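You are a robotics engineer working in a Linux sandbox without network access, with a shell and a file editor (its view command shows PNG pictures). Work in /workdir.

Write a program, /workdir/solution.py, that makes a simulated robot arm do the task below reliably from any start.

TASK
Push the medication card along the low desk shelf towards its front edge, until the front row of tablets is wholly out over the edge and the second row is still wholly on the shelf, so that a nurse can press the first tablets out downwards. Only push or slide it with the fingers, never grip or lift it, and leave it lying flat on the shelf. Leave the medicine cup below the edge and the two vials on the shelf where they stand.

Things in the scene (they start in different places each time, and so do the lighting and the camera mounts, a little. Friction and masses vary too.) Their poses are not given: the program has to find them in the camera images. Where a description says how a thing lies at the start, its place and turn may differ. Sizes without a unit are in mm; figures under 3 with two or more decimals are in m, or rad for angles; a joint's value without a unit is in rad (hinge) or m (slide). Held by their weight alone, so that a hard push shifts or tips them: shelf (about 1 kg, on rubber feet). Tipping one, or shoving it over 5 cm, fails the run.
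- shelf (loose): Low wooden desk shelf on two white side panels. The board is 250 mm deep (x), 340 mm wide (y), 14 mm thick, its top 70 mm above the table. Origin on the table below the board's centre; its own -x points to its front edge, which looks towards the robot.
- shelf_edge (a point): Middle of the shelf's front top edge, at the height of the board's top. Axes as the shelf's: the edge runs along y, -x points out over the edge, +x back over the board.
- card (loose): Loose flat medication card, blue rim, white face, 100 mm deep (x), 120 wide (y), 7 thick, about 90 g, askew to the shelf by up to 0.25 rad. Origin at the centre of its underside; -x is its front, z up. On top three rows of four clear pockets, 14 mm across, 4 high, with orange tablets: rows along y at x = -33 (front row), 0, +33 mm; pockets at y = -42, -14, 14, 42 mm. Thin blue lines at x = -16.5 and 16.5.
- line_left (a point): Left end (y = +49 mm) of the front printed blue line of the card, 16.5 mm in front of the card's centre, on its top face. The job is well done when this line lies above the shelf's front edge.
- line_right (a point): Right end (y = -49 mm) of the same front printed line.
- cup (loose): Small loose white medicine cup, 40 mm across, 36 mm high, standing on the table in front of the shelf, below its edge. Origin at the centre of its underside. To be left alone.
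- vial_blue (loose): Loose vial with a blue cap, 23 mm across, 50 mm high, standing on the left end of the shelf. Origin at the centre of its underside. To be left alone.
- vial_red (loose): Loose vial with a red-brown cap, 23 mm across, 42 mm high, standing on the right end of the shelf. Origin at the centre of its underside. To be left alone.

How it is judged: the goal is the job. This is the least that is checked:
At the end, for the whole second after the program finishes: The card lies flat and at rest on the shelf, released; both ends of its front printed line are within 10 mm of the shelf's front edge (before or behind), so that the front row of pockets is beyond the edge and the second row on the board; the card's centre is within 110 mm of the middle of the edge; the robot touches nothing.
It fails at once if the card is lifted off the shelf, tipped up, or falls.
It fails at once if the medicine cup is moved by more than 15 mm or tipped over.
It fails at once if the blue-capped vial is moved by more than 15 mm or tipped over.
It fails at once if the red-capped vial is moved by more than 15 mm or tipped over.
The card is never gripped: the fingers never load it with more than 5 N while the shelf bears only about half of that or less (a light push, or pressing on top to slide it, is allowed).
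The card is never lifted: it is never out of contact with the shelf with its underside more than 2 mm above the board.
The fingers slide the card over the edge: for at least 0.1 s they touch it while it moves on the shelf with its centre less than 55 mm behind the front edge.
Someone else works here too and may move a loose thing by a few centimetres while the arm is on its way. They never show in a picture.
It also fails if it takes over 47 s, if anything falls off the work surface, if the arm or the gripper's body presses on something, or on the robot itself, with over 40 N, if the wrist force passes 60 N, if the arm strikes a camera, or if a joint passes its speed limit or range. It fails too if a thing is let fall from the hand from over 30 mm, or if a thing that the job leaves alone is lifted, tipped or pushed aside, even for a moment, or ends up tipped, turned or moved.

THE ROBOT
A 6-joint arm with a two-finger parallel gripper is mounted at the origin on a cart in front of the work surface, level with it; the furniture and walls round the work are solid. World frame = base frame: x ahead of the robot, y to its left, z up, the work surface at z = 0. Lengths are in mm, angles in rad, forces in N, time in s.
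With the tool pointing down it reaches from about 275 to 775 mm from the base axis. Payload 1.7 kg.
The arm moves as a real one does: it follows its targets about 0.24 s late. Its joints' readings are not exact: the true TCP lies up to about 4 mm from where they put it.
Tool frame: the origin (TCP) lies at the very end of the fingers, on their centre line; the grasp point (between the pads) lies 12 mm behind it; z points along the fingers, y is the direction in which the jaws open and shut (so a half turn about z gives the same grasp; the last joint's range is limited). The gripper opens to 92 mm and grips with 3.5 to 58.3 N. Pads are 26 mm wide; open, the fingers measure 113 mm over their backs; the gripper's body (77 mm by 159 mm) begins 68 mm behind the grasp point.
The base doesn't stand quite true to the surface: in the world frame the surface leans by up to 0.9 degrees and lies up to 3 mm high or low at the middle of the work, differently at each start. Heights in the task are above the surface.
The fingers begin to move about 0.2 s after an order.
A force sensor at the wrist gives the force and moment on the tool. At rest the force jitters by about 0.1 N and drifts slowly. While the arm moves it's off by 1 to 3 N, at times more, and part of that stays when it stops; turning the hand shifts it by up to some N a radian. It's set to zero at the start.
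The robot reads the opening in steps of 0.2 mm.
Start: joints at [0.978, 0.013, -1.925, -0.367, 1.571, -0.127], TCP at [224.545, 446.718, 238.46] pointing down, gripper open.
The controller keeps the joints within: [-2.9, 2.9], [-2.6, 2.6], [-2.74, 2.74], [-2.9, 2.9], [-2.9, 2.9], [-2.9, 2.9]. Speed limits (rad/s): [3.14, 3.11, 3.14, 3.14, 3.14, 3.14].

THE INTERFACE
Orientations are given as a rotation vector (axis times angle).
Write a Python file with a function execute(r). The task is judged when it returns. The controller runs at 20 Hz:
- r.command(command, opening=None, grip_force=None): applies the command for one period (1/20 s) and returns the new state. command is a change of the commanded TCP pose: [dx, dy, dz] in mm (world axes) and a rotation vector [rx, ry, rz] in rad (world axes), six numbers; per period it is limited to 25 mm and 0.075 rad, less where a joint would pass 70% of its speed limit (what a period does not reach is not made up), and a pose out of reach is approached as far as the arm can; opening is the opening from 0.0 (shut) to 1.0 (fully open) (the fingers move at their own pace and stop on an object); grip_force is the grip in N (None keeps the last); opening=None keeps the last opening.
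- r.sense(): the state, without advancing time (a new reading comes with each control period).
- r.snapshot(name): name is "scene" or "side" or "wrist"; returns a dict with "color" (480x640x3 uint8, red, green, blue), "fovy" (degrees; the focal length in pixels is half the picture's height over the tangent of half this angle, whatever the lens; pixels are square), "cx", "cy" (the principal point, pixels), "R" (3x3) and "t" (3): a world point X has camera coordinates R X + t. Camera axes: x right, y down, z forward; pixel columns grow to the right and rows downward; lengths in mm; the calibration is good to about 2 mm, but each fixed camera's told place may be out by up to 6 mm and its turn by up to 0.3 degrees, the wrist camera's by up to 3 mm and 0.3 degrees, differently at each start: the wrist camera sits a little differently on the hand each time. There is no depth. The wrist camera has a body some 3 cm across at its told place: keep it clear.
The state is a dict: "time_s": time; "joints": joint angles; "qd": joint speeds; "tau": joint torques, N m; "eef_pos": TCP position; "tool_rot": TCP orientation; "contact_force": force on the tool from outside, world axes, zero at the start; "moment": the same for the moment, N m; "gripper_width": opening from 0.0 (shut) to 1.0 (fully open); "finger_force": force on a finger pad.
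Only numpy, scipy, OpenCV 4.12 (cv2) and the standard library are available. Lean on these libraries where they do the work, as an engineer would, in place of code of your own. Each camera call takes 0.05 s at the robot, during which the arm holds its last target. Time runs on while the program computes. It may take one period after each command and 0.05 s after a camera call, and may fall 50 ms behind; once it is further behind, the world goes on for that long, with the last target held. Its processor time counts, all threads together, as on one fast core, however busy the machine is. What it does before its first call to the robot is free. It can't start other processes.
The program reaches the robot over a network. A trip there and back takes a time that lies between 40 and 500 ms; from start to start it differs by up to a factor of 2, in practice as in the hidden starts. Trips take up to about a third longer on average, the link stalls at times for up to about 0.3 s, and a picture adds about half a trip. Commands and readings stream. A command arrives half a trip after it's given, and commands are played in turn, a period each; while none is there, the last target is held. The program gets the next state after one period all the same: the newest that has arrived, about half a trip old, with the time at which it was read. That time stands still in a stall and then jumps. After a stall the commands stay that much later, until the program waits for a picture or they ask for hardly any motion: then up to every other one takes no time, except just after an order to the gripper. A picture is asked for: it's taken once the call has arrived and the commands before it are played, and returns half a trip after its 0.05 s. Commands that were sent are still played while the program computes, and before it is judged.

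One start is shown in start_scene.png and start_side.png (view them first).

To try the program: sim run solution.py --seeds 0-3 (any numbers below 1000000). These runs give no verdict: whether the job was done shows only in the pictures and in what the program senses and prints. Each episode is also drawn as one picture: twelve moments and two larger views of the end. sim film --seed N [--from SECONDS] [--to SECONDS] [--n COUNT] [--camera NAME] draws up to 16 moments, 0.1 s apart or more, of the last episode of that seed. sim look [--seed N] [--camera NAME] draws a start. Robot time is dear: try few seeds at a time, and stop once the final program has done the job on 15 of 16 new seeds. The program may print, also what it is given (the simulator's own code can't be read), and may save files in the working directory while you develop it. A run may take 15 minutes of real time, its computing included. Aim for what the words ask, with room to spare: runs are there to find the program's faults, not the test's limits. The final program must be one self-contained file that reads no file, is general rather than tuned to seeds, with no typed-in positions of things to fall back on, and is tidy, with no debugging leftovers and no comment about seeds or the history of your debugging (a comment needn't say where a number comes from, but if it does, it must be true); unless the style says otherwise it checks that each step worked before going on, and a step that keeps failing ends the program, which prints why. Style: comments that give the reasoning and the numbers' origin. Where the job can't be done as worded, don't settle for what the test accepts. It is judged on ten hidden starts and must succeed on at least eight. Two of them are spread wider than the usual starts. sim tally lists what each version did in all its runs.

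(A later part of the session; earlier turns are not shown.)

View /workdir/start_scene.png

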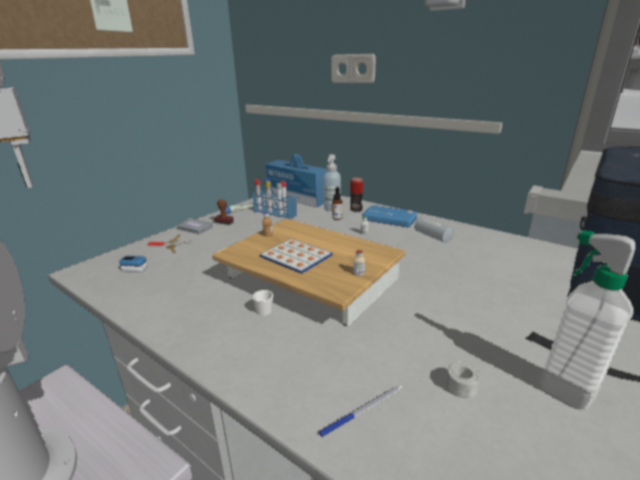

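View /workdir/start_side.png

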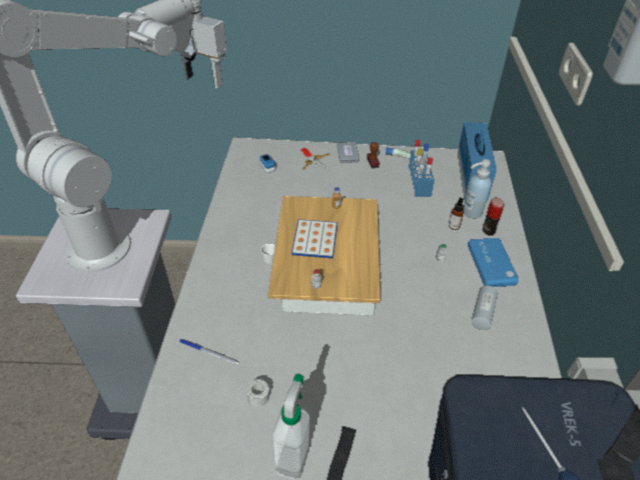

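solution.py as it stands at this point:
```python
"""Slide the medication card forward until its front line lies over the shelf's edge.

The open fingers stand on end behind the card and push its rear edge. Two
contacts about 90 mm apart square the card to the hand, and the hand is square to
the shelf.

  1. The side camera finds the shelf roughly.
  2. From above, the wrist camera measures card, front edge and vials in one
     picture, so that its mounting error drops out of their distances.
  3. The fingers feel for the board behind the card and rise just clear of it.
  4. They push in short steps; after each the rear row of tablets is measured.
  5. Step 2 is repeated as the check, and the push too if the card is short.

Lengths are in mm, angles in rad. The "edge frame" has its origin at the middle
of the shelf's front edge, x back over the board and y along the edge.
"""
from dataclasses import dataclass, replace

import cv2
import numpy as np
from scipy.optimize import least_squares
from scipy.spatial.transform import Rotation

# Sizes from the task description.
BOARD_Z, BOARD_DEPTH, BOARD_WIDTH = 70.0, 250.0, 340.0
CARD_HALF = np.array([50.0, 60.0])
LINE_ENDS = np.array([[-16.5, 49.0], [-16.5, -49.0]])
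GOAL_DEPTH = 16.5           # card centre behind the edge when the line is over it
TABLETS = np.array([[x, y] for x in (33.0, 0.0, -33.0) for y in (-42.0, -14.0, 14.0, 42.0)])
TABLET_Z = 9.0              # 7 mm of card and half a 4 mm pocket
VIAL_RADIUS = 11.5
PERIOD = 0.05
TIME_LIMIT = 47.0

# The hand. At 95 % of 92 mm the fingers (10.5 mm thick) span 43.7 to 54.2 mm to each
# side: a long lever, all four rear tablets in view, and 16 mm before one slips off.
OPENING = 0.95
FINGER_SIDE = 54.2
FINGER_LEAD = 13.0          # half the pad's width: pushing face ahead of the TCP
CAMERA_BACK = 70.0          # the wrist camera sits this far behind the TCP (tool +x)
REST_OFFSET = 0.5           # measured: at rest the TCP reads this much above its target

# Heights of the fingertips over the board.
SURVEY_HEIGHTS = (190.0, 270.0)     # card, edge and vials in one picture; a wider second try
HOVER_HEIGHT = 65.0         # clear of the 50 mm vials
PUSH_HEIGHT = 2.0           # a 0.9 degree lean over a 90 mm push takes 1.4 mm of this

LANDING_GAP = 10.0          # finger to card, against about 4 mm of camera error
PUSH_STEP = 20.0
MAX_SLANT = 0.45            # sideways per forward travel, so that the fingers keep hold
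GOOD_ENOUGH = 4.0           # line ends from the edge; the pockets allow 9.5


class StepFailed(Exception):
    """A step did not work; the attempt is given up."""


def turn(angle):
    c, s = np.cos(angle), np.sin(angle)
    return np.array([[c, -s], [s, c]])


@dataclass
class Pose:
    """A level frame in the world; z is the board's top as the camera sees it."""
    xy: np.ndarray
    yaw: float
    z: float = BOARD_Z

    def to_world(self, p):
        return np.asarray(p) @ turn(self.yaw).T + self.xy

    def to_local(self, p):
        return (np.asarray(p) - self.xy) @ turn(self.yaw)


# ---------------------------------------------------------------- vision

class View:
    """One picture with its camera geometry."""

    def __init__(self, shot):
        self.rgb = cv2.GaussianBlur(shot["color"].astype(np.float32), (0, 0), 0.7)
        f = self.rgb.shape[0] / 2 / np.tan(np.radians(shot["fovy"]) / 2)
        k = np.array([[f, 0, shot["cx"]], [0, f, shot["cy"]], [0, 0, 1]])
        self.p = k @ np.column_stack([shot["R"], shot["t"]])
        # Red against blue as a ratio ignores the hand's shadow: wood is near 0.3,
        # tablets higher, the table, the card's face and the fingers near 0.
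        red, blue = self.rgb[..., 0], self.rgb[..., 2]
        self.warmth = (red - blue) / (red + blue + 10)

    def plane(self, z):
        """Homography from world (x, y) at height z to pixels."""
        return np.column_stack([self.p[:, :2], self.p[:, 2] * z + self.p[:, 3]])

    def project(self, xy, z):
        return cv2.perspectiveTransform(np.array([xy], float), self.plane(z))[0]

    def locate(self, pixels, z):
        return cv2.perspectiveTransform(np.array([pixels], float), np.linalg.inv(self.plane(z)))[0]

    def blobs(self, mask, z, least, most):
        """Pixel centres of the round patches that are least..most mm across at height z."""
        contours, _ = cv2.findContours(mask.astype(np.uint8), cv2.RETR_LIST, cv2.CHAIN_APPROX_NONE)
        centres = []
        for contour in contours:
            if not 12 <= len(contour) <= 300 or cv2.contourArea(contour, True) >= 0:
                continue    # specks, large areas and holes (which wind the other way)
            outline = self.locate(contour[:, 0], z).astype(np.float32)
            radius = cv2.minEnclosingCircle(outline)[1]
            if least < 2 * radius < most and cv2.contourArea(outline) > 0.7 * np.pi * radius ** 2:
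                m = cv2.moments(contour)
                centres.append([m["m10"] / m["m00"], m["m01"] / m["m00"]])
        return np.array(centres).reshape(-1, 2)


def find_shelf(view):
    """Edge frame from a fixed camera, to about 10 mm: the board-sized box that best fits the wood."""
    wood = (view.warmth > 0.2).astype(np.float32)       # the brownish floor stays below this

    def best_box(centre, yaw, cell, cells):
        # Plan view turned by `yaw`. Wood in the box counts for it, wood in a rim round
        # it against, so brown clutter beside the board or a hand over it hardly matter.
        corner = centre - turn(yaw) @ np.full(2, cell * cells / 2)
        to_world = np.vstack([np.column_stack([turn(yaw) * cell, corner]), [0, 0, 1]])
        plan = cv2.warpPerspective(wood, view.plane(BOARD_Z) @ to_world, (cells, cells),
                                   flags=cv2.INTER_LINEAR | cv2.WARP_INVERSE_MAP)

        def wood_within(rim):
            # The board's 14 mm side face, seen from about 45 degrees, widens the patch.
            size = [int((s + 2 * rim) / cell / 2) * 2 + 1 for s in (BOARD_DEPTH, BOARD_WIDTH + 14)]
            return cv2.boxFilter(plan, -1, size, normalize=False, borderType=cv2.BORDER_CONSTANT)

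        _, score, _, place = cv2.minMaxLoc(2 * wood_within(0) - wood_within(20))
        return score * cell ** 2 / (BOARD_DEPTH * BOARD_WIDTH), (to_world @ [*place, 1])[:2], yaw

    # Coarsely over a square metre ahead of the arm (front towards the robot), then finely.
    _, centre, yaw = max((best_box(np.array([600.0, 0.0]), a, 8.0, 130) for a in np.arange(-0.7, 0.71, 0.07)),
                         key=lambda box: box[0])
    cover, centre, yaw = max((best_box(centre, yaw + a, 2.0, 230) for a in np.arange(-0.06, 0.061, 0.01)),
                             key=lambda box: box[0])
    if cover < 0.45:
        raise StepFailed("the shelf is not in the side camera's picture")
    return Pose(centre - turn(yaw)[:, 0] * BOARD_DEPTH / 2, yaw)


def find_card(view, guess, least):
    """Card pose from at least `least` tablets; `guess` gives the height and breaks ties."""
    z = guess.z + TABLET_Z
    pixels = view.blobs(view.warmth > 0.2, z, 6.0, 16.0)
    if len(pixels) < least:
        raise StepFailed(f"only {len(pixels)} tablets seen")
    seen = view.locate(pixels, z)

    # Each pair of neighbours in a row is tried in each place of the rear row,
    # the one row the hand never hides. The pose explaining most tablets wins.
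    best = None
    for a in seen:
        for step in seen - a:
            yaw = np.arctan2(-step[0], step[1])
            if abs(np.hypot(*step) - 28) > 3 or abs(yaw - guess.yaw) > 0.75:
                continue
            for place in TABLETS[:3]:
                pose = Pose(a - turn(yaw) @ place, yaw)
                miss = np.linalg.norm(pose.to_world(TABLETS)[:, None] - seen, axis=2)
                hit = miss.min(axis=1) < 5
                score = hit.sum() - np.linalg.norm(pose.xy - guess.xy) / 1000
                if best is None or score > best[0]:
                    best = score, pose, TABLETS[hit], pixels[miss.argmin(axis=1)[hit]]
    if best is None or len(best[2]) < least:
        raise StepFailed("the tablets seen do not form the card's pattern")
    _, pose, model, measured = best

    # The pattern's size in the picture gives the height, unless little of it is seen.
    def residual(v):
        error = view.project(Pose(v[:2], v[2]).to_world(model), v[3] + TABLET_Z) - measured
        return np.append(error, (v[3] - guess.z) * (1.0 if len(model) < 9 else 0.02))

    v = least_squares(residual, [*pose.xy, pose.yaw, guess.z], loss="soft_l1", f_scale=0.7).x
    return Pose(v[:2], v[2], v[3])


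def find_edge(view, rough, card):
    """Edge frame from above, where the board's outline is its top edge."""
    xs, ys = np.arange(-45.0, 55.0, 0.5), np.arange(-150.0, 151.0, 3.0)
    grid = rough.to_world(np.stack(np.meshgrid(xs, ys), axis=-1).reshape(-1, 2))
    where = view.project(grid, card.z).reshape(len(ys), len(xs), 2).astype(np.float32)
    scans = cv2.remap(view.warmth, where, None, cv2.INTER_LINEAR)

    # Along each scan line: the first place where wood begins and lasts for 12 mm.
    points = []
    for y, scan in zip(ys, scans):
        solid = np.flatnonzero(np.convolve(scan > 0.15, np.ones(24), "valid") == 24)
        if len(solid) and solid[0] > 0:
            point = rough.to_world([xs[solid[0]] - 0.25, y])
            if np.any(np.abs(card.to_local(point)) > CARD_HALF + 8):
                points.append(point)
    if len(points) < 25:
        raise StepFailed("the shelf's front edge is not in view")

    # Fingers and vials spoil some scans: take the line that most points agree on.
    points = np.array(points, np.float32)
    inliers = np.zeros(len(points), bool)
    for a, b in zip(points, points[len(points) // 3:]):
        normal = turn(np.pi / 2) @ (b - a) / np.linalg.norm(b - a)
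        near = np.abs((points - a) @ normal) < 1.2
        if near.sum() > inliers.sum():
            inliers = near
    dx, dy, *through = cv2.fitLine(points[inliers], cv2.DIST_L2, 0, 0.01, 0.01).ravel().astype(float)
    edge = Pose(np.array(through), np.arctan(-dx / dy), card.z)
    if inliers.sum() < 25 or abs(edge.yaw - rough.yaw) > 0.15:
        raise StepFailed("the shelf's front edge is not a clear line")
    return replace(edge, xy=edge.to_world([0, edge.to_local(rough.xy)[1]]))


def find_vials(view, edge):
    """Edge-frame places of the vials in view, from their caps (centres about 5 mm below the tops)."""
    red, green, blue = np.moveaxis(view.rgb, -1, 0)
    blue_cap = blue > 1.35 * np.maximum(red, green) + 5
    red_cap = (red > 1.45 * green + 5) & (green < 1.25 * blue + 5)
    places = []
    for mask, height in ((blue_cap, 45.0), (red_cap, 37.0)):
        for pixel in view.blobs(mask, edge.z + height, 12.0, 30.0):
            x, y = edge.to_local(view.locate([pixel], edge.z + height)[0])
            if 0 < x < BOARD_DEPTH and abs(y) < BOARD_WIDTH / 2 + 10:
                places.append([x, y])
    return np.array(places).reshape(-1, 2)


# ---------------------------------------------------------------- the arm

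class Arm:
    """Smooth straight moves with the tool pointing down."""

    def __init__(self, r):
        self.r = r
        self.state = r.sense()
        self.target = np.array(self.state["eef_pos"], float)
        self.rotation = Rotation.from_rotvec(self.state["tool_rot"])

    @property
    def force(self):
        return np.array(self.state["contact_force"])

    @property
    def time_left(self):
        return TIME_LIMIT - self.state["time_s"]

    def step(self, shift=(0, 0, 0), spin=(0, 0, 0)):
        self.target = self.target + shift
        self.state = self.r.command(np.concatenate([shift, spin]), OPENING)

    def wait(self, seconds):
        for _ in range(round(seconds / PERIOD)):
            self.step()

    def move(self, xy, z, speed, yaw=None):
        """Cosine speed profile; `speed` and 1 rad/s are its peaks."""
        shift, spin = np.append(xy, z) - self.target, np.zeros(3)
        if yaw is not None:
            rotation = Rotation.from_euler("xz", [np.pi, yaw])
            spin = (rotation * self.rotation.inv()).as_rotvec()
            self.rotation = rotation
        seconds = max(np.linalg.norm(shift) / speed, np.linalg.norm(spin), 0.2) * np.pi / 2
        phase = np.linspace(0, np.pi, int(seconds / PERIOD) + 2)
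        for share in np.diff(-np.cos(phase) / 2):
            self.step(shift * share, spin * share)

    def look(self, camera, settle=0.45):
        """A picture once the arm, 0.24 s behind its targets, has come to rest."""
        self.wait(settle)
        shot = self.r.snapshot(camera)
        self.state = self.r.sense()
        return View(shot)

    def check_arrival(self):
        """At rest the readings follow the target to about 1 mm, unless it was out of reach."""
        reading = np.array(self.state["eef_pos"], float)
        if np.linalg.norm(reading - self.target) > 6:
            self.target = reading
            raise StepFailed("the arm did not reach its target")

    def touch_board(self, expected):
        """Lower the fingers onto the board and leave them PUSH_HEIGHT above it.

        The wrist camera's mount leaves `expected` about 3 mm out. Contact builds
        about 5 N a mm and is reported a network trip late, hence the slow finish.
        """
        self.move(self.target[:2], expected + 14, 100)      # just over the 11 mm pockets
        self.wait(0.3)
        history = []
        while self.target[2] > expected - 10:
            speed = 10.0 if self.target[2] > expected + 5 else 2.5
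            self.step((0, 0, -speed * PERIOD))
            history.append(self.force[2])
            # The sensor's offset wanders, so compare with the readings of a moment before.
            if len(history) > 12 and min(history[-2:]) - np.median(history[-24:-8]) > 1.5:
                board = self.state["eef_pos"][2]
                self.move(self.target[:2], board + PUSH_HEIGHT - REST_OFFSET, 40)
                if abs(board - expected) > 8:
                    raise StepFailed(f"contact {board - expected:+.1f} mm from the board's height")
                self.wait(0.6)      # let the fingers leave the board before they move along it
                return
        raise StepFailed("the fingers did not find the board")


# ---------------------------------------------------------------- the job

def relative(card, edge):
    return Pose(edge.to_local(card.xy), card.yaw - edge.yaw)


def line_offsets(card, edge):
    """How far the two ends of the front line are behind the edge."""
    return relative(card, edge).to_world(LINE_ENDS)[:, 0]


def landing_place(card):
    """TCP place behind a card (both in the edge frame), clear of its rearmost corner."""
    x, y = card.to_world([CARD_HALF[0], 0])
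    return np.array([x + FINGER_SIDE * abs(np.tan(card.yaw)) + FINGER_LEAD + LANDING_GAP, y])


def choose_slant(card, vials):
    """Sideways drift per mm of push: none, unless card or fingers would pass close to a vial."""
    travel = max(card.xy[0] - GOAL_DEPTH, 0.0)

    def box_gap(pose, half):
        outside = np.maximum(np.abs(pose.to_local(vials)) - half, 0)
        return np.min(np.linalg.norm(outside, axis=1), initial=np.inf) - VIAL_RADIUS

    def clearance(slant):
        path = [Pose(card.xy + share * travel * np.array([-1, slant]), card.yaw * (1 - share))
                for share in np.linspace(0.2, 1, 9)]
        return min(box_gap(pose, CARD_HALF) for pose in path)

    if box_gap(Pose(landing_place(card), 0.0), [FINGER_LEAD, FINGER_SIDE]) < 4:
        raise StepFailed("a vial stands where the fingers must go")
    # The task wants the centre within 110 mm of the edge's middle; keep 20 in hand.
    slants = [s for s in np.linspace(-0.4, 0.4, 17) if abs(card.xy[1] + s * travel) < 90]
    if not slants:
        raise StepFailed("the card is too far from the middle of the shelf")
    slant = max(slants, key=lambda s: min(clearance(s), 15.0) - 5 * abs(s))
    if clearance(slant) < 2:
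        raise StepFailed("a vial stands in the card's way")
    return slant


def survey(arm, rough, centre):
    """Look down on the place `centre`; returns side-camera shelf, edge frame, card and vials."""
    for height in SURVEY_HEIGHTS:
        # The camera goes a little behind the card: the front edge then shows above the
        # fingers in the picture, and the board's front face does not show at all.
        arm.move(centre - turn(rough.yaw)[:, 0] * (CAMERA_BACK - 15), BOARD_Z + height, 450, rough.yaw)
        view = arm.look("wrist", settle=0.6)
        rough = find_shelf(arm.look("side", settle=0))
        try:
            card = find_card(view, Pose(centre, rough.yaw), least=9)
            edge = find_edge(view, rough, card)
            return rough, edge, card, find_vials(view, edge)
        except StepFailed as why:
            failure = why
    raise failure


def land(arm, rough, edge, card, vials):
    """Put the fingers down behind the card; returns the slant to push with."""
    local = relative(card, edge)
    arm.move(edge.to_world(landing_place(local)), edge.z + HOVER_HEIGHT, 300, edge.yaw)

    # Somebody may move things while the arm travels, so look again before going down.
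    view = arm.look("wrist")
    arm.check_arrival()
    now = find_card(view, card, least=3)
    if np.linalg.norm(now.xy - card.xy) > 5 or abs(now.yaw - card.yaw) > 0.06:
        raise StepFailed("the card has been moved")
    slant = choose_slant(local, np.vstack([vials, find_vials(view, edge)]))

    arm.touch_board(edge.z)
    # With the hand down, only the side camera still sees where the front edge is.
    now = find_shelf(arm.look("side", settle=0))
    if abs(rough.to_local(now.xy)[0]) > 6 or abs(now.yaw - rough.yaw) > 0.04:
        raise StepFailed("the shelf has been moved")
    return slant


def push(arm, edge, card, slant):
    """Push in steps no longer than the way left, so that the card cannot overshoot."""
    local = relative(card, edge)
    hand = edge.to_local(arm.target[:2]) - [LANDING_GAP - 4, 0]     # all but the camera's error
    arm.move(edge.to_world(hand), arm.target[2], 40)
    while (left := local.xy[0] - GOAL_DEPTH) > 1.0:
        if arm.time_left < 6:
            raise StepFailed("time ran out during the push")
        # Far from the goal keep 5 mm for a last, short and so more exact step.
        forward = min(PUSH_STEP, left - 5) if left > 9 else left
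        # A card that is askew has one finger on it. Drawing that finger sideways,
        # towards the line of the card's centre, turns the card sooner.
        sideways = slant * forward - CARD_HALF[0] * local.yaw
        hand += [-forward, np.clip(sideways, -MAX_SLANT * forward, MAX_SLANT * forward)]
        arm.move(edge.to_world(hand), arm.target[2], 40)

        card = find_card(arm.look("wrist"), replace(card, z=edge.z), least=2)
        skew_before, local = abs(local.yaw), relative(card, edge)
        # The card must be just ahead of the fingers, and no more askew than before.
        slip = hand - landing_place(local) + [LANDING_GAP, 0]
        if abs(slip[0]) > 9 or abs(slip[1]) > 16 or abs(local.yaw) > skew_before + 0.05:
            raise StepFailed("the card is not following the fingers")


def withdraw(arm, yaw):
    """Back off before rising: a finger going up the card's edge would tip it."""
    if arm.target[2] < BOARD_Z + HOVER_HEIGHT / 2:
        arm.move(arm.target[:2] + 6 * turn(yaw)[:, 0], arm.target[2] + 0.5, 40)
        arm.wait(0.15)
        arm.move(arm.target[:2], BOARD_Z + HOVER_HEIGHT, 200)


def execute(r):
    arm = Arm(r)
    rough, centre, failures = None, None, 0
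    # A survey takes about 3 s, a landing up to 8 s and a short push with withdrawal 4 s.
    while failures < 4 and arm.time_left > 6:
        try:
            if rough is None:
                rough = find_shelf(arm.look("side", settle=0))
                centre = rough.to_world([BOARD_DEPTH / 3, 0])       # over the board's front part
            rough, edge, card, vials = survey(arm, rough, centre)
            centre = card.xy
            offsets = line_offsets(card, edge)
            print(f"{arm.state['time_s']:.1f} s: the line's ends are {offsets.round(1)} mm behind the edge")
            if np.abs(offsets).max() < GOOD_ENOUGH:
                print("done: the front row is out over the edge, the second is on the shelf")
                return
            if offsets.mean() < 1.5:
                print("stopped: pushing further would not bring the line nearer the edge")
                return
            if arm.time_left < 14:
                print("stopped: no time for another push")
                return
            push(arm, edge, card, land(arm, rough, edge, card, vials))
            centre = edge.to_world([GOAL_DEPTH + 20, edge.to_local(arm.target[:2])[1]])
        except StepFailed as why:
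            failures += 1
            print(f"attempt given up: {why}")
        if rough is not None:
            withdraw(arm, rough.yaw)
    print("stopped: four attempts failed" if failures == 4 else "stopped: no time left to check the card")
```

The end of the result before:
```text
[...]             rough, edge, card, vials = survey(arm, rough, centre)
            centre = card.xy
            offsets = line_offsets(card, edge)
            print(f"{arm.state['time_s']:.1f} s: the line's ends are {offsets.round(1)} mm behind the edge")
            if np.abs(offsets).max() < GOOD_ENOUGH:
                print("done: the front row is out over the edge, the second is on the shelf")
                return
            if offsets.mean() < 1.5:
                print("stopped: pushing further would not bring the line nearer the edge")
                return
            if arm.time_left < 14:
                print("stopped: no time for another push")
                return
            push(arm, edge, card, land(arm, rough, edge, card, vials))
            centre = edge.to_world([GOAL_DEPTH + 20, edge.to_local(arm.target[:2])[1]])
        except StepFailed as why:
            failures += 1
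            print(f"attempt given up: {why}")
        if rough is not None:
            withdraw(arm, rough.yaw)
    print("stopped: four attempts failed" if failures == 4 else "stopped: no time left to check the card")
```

```bash
cd /workdir; python3 - <<'E'
s=open('solution.py').read()
def rep(a,b):
    global s
    assert s.count(a)==1,a
    s=s.replace(a,b)
rep("(view.warmth > 0.2).astype(np.float32)       # the brownish floor stays below this","(view.warmth > 0.17).astype(np.float32)      # the brownish floor reads about 0.1")
rep("[0]) > 6 or abs(now.yaw - rough.yaw) > 0.04:","[0]) > 8 or abs(now.yaw - rough.yaw) > 0.06:")
rep("""contacts about 90 mm apart square the card to the hand, and the hand is square to
the shelf.""","""contacts about 90 mm apart square the card to the hand, and the hand is square
to the shelf.""")
open('solution.py','w').write(s)
E
sim run solution.py --seeds 2000-2007
```

```text
seed 2000: ran (21.42 s)
  peaks (forces smoothed over 0.04 s; joint_speed as a share of its limit): {'wrist_N': 13.68, 'joint_speed': 0.36}
  printed:
    3.0 s: the line's ends are [70.3 65.9] mm behind the edge
    20.1 s: the line's ends are [0.4 0.1] mm behind the edge
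    done: the front row is out over the edge, the second is on the shelf
seed 2001: ran (22.38 s)
  peaks (forces smoothed over 0.04 s; joint_speed as a share of its limit): {'wrist_N': 9.62, 'joint_speed': 0.32}
  printed:
    3.7 s: the line's ends are [56.  69.9] mm behind the edge
    21.0 s: the line's ends are [0.6 0.2] mm behind the edge
    done: the front row is out over the edge, the second is on the shelf
seed 2002: ran (21.39 s)
  peaks (forces smoothed over 0.04 s; joint_speed as a share of its limit): {'wrist_N': 13.15, 'joint_speed': 0.34}
  printed:
    3.1 s: the line's ends are [78.5 62.1] mm behind the edge
    20.1 s: the line's ends are [-1.2 -1.1] mm behind the edge
    done: the front row is out over the edge, the second is on the shelf
seed 2003: ran (19.87 s)
  peaks (forces smoothed over 0.04 s; joint_speed as a share of its limit): {'wrist_N': 9.97, 'joint_speed': 0.32}
  printed:
    2.7 s: the line's ends are [83.1 70.2] mm behind the edge
    18.5 s: the line's ends are [0.2 0. ] mm behind the edge
    done: the front row is out over the edge, the second is on the shelf
seed 2004: ran (20.53 s)
  peaks (forces smoothed over 0.04 s; joint_speed as a share of its limit): {'wrist_N': 14.3, 'joint_speed': 0.36}
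  printed:
    3.1 s: the line's ends are [64.5 66.8] mm behind the edge
    19.2 s: the line's ends are [0.4 0.8] mm behind the edge
    done: the front row is out over the edge, the second is on the shelf
seed 2005: ran (19.45 s)
  peaks (forces smoothed over 0.04 s; joint_speed as a share of its limit): {'wrist_N': 17.48, 'joint_speed': 0.36}
  printed:
    3.0 s: the line's ends are [48.1 56.7] mm behind the edge
    18.1 s: the line's ends are [1.  1.1] mm behind the edge
    done: the front row is out over the edge, the second is on the shelf
seed 2006: ran (20.36 s)
  peaks (forces smoothed over 0.04 s; joint_speed as a share of its limit): {'wrist_N': 15.25, 'joint_speed': 0.37}
  printed:
    3.2 s: the line's ends are [61.6 57. ] mm behind the edge
    19.0 s: the line's ends are [-0.3 -0.1] mm behind the edge
    done: the front row is out over the edge, the second is on the shelf
seed 2007: ran (21.1 s)
  peaks (forces smoothed over 0.04 s; joint_speed as a share of its limit): {'wrist_N': 10.79, 'joint_speed': 0.33}
  printed:
    3.4 s: the line's ends are [69.4 49.7] mm behind the edge
    19.7 s: the line's ends are [0.4 0.5] mm behind the edge
    done: the front row is out over the edge, the second is on the shelf
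seed 2000 drawn, picture: /workdir/pics/film_18_2000.png
seed 2001 drawn, picture: /workdir/pics/film_18_2001.png
seed 2002 drawn, picture: /workdir/pics/film_18_2002.png
seed 2003 drawn, picture: /workdir/pics/film_18_2003.png
seed 2004 drawn, picture: /workdir/pics/film_18_2004.png
seed 2005 drawn, picture: /workdir/pics/film_18_2005.png
seed 2006 drawn, picture: /workdir/pics/film_18_2006.png
seed 2007 drawn, picture: /workdir/pics/film_18_2007.png
8 run
```

```bash
cd /workdir; sim run solution.py --seeds 2008-2015; cat > mo.py <<'E'
import cv2,numpy as np,glob
def g(s): return cv2.imread(glob.glob('pics/film_*_%d.png'%s)[0])
I=[g(s) for s in range(2000,2016)]
W=[i[675:975,60:560] for i in I]
cv2.imwrite('m.png',np.vstack([np.hstack(W[k:k+4]) for k in range(0,16,4)]))
S=[cv2.resize(i[775:1025,780:1080],None,fx=1.6,fy=1.6) for i in I]
cv2.imwrite('m2.png',np.vstack([np.hstack(S[k:k+4]) for k in range(0,16,4)]))
E
python3 mo.py; sim tally
```

View /workdir/m.png

View /workdir/m2.png

```text
seed 2008: ran (22.28 s)
  peaks (forces smoothed over 0.04 s; joint_speed as a share of its limit): {'wrist_N': 9.53, 'joint_speed': 0.33}
  printed:
    3.4 s: the line's ends are [49.  70.3] mm behind the edge
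    20.9 s: the line's ends are [-0.3 -0.5] mm behind the edge
    done: the front row is out over the edge, the second is on the shelf
seed 2009: ran (20.84 s)
  peaks (forces smoothed over 0.04 s; joint_speed as a share of its limit): {'wrist_N': 15.39, 'joint_speed': 0.38}
  printed:
    2.8 s: the line's ends are [66.1 55.9] mm behind the edge
    19.5 s: the line's ends are [-1.2 -0.9] mm behind the edge
    done: the front row is out over the edge, the second is on the shelf
seed 2010: ran (21.46 s)
  peaks (forces smoothed over 0.04 s; joint_speed as a share of its limit): {'wrist_N': 10.34, 'joint_speed': 0.33}
  printed:
    3.2 s: the line's ends are [64.4 82. ] mm behind the edge
    20.1 s: the line's ends are [0.2 0.5] mm behind the edge
    done: the front row is out over the edge, the second is on the shelf
seed 2011: ran (22.07 s)
  peaks (forces smoothed over 0.04 s; joint_speed as a share of its limit): {'wrist_N': 10.05, 'joint_speed': 0.34}
  printed:
    3.5 s: the line's ends are [59.3 78.4] mm behind the edge
    20.7 s: the line's ends are [-0.8 -0.4] mm behind the edge
    done: the front row is out over the edge, the second is on the shelf
seed 2012: ran (21.97 s)
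  peaks (forces smoothed over 0.04 s; joint_speed as a share of its limit): {'wrist_N': 16.38, 'joint_speed': 0.36}
  printed:
    3.1 s: the line's ends are [74.9 71.7] mm behind the edge
    20.6 s: the line's ends are [-0.1 -0.1] mm behind the edge
    done: the front row is out over the edge, the second is on the shelf
seed 2013: ran (23.67 s)
  peaks (forces smoothed over 0.04 s; joint_speed as a share of its limit): {'wrist_N': 16.04, 'joint_speed': 0.36}
  printed:
    3.4 s: the line's ends are [62.6 84.9] mm behind the edge
    22.3 s: the line's ends are [-0.1  0.3] mm behind the edge
    done: the front row is out over the edge, the second is on the shelf
seed 2014: ran (19.48 s)
  peaks (forces smoothed over 0.04 s; joint_speed as a share of its limit): {'wrist_N': 9.98, 'joint_speed': 0.33}
  printed:
    3.1 s: the line's ends are [65.6 78.2] mm behind the edge
    18.1 s: the line's ends are [0.1 0.8] mm behind the edge
    done: the front row is out over the edge, the second is on the shelf
seed 2015: ran (21.76 s)
  peaks (forces smoothed over 0.04 s; joint_speed as a share of its limit): {'wrist_N': 9.49, 'joint_speed': 0.34}
  printed:
    3.5 s: the line's ends are [48.  65.8] mm behind the edge
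    20.4 s: the line's ends are [0.5 0.1] mm behind the edge
    done: the front row is out over the edge, the second is on the shelf
seed 2008 drawn, picture: /workdir/pics/film_26_2008.png
seed 2009 drawn, picture: /workdir/pics/film_26_2009.png
seed 2010 drawn, picture: /workdir/pics/film_26_2010.png
seed 2011 drawn, picture: /workdir/pics/film_26_2011.png
seed 2012 drawn, picture: /workdir/pics/film_26_2012.png
seed 2013 drawn, picture: /workdir/pics/film_26_2013.png
seed 2014 drawn, picture: /workdir/pics/film_26_2014.png
seed 2015 drawn, picture: /workdir/pics/film_26_2015.png
8 run
version 1, probe0.py: 1 runs, on seeds 1; peak wrist force 0 N, highest fall 0 mm, largest shift of a thing to be left alone 0 mm
version 2, probe1.py: 2 runs, on seeds 1,4; peak wrist force 18 N, highest fall 0 mm, largest shift of a thing to be left alone 0 mm
version 3, rec.py: 2 runs, on seeds 4-5; peak wrist force 10 N, highest fall 0 mm, largest shift of a thing to be left alone 0 mm
version 4, rec.py: 4 runs, on seeds 102,111-112,115; peak wrist force 14 N, highest fall 0 mm, largest shift of a thing to be left alone 0 mm
version 5, inj.py: 1 runs, on seeds 119; peak wrist force 11 N, highest fall 0 mm, largest shift of a thing to be left alone 0 mm
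version 6, solution.py as it stands: 16 runs, on seeds 2000-2015; peak wrist force 18 N, highest fall 0 mm, largest shift of a thing to be left alone 0 mm
```

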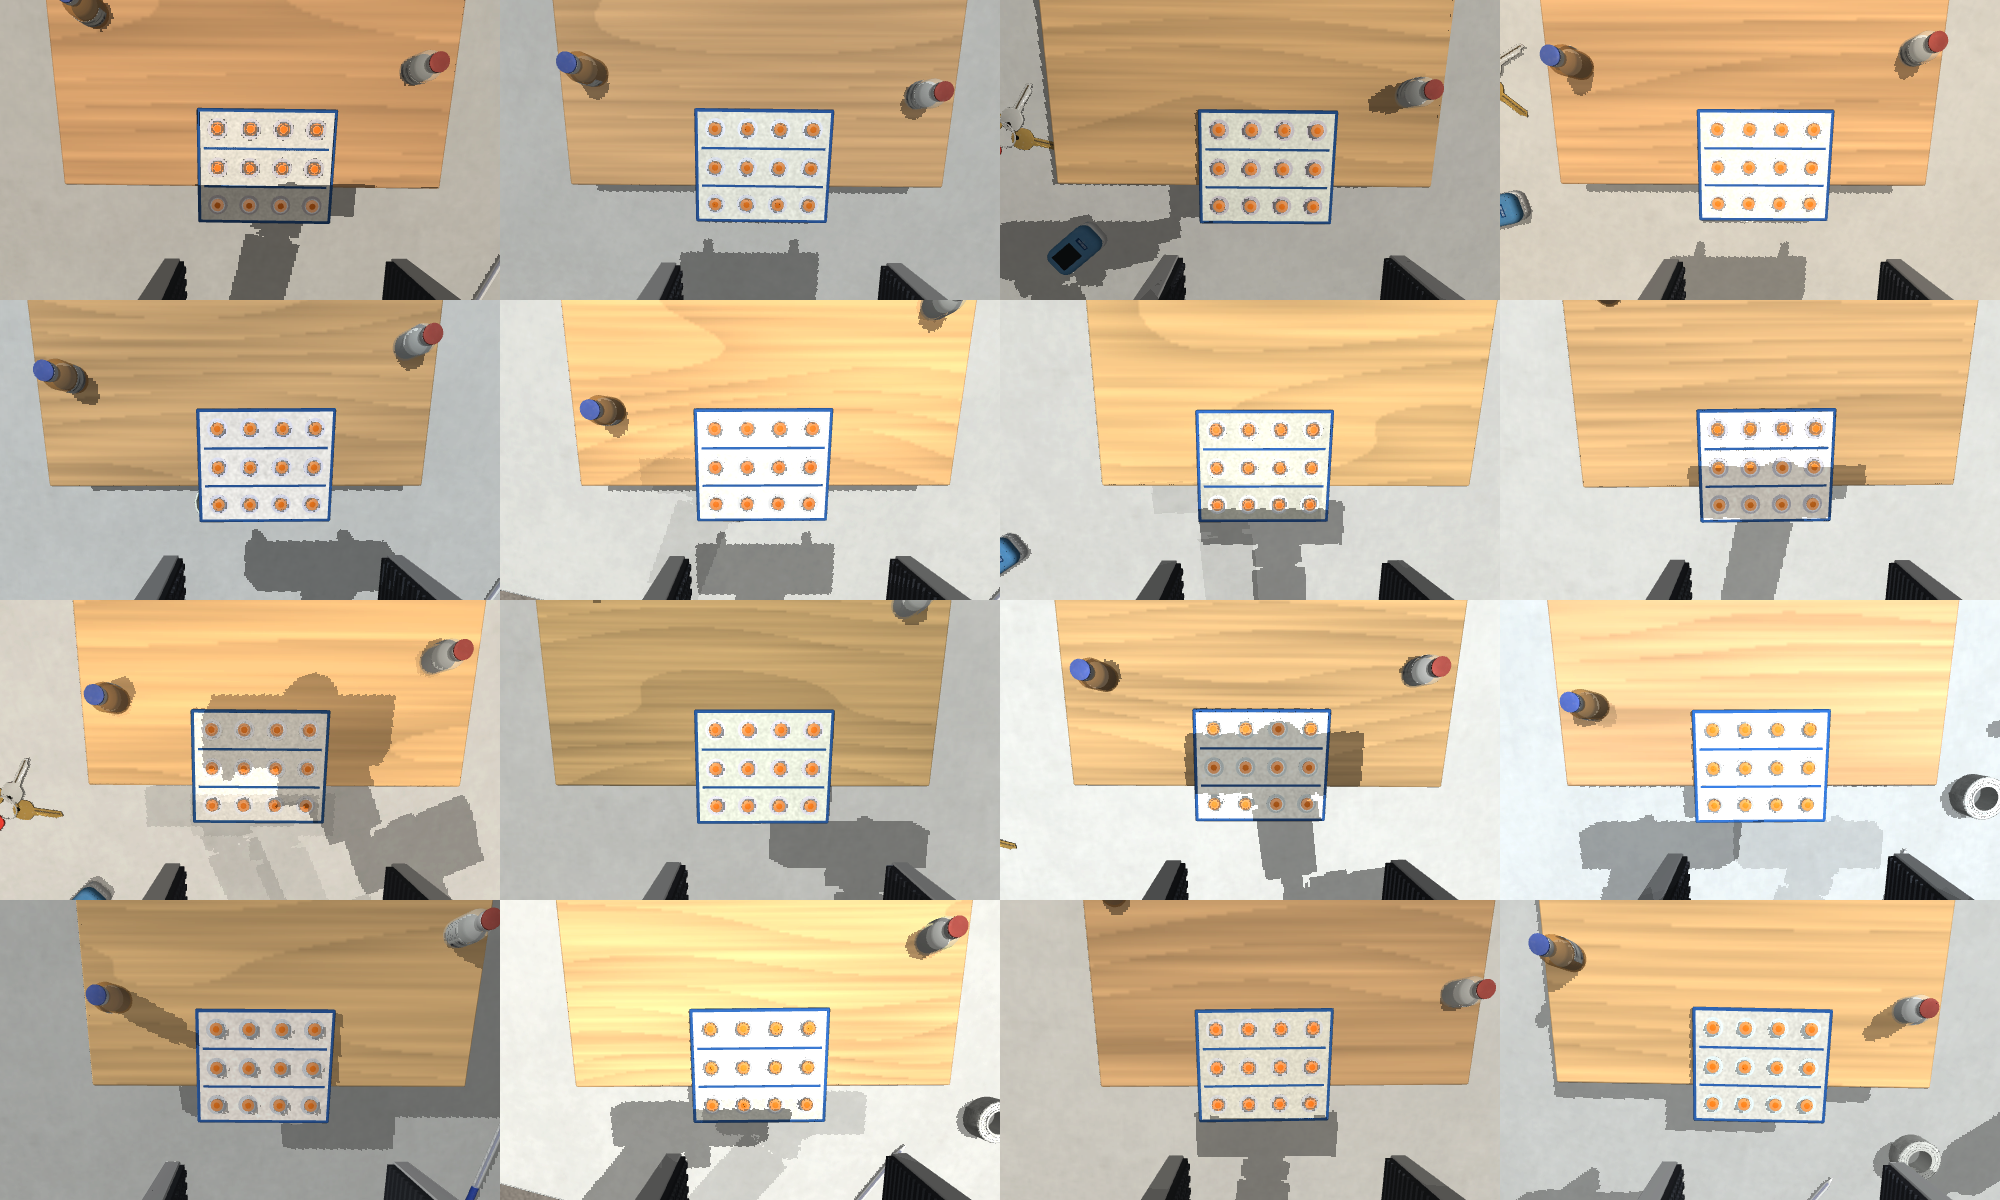

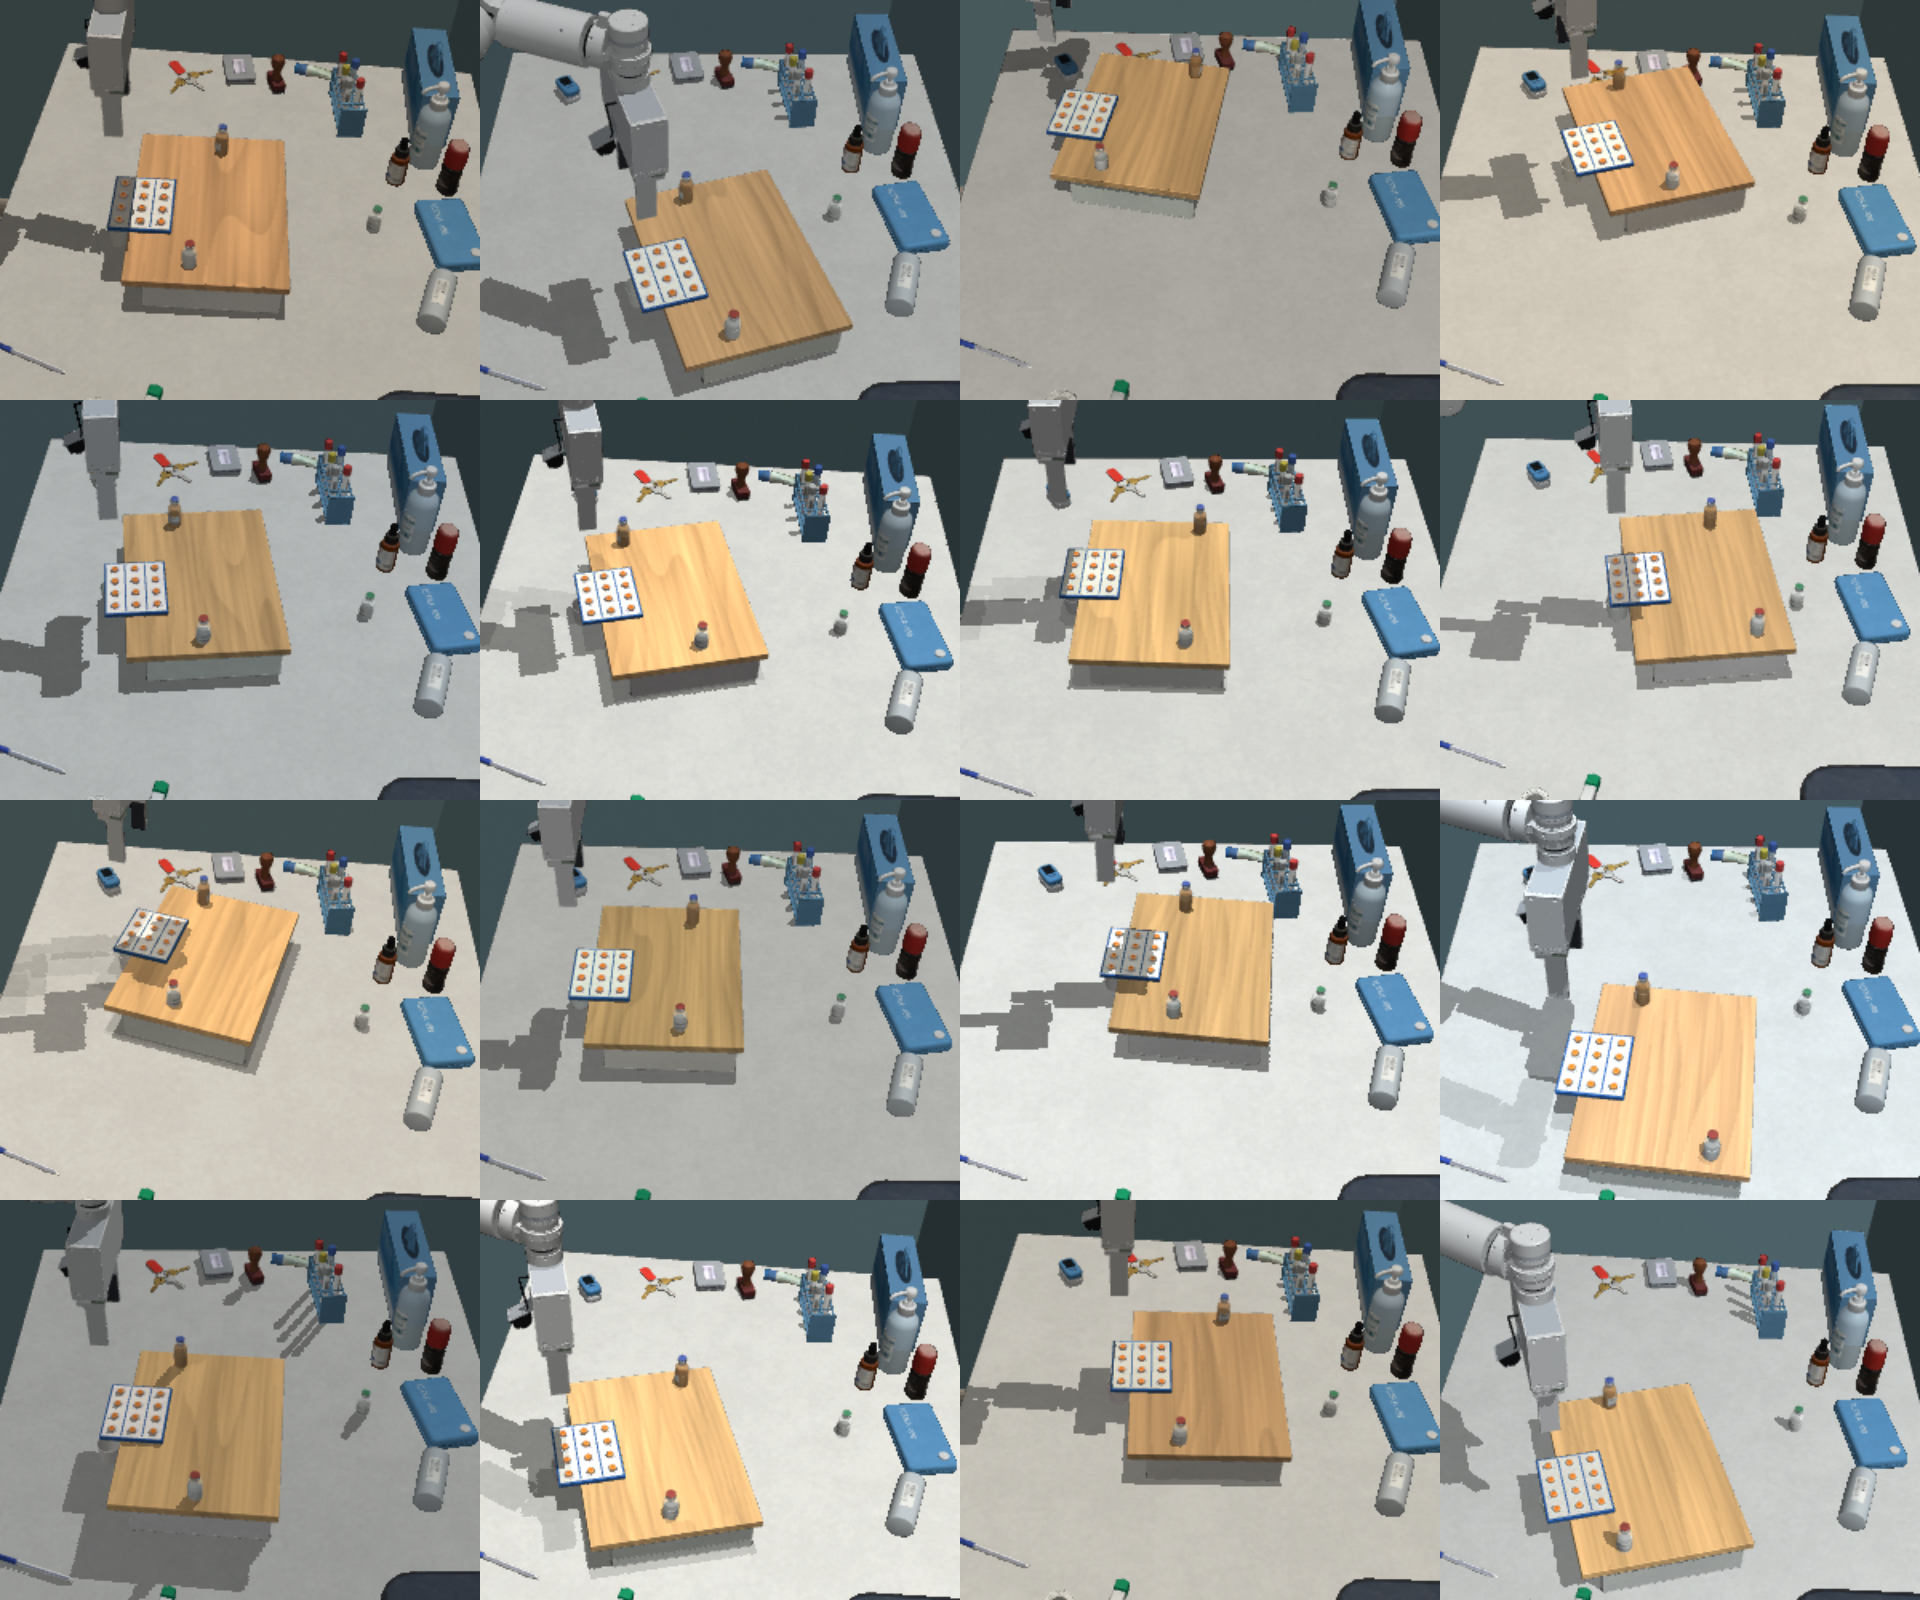

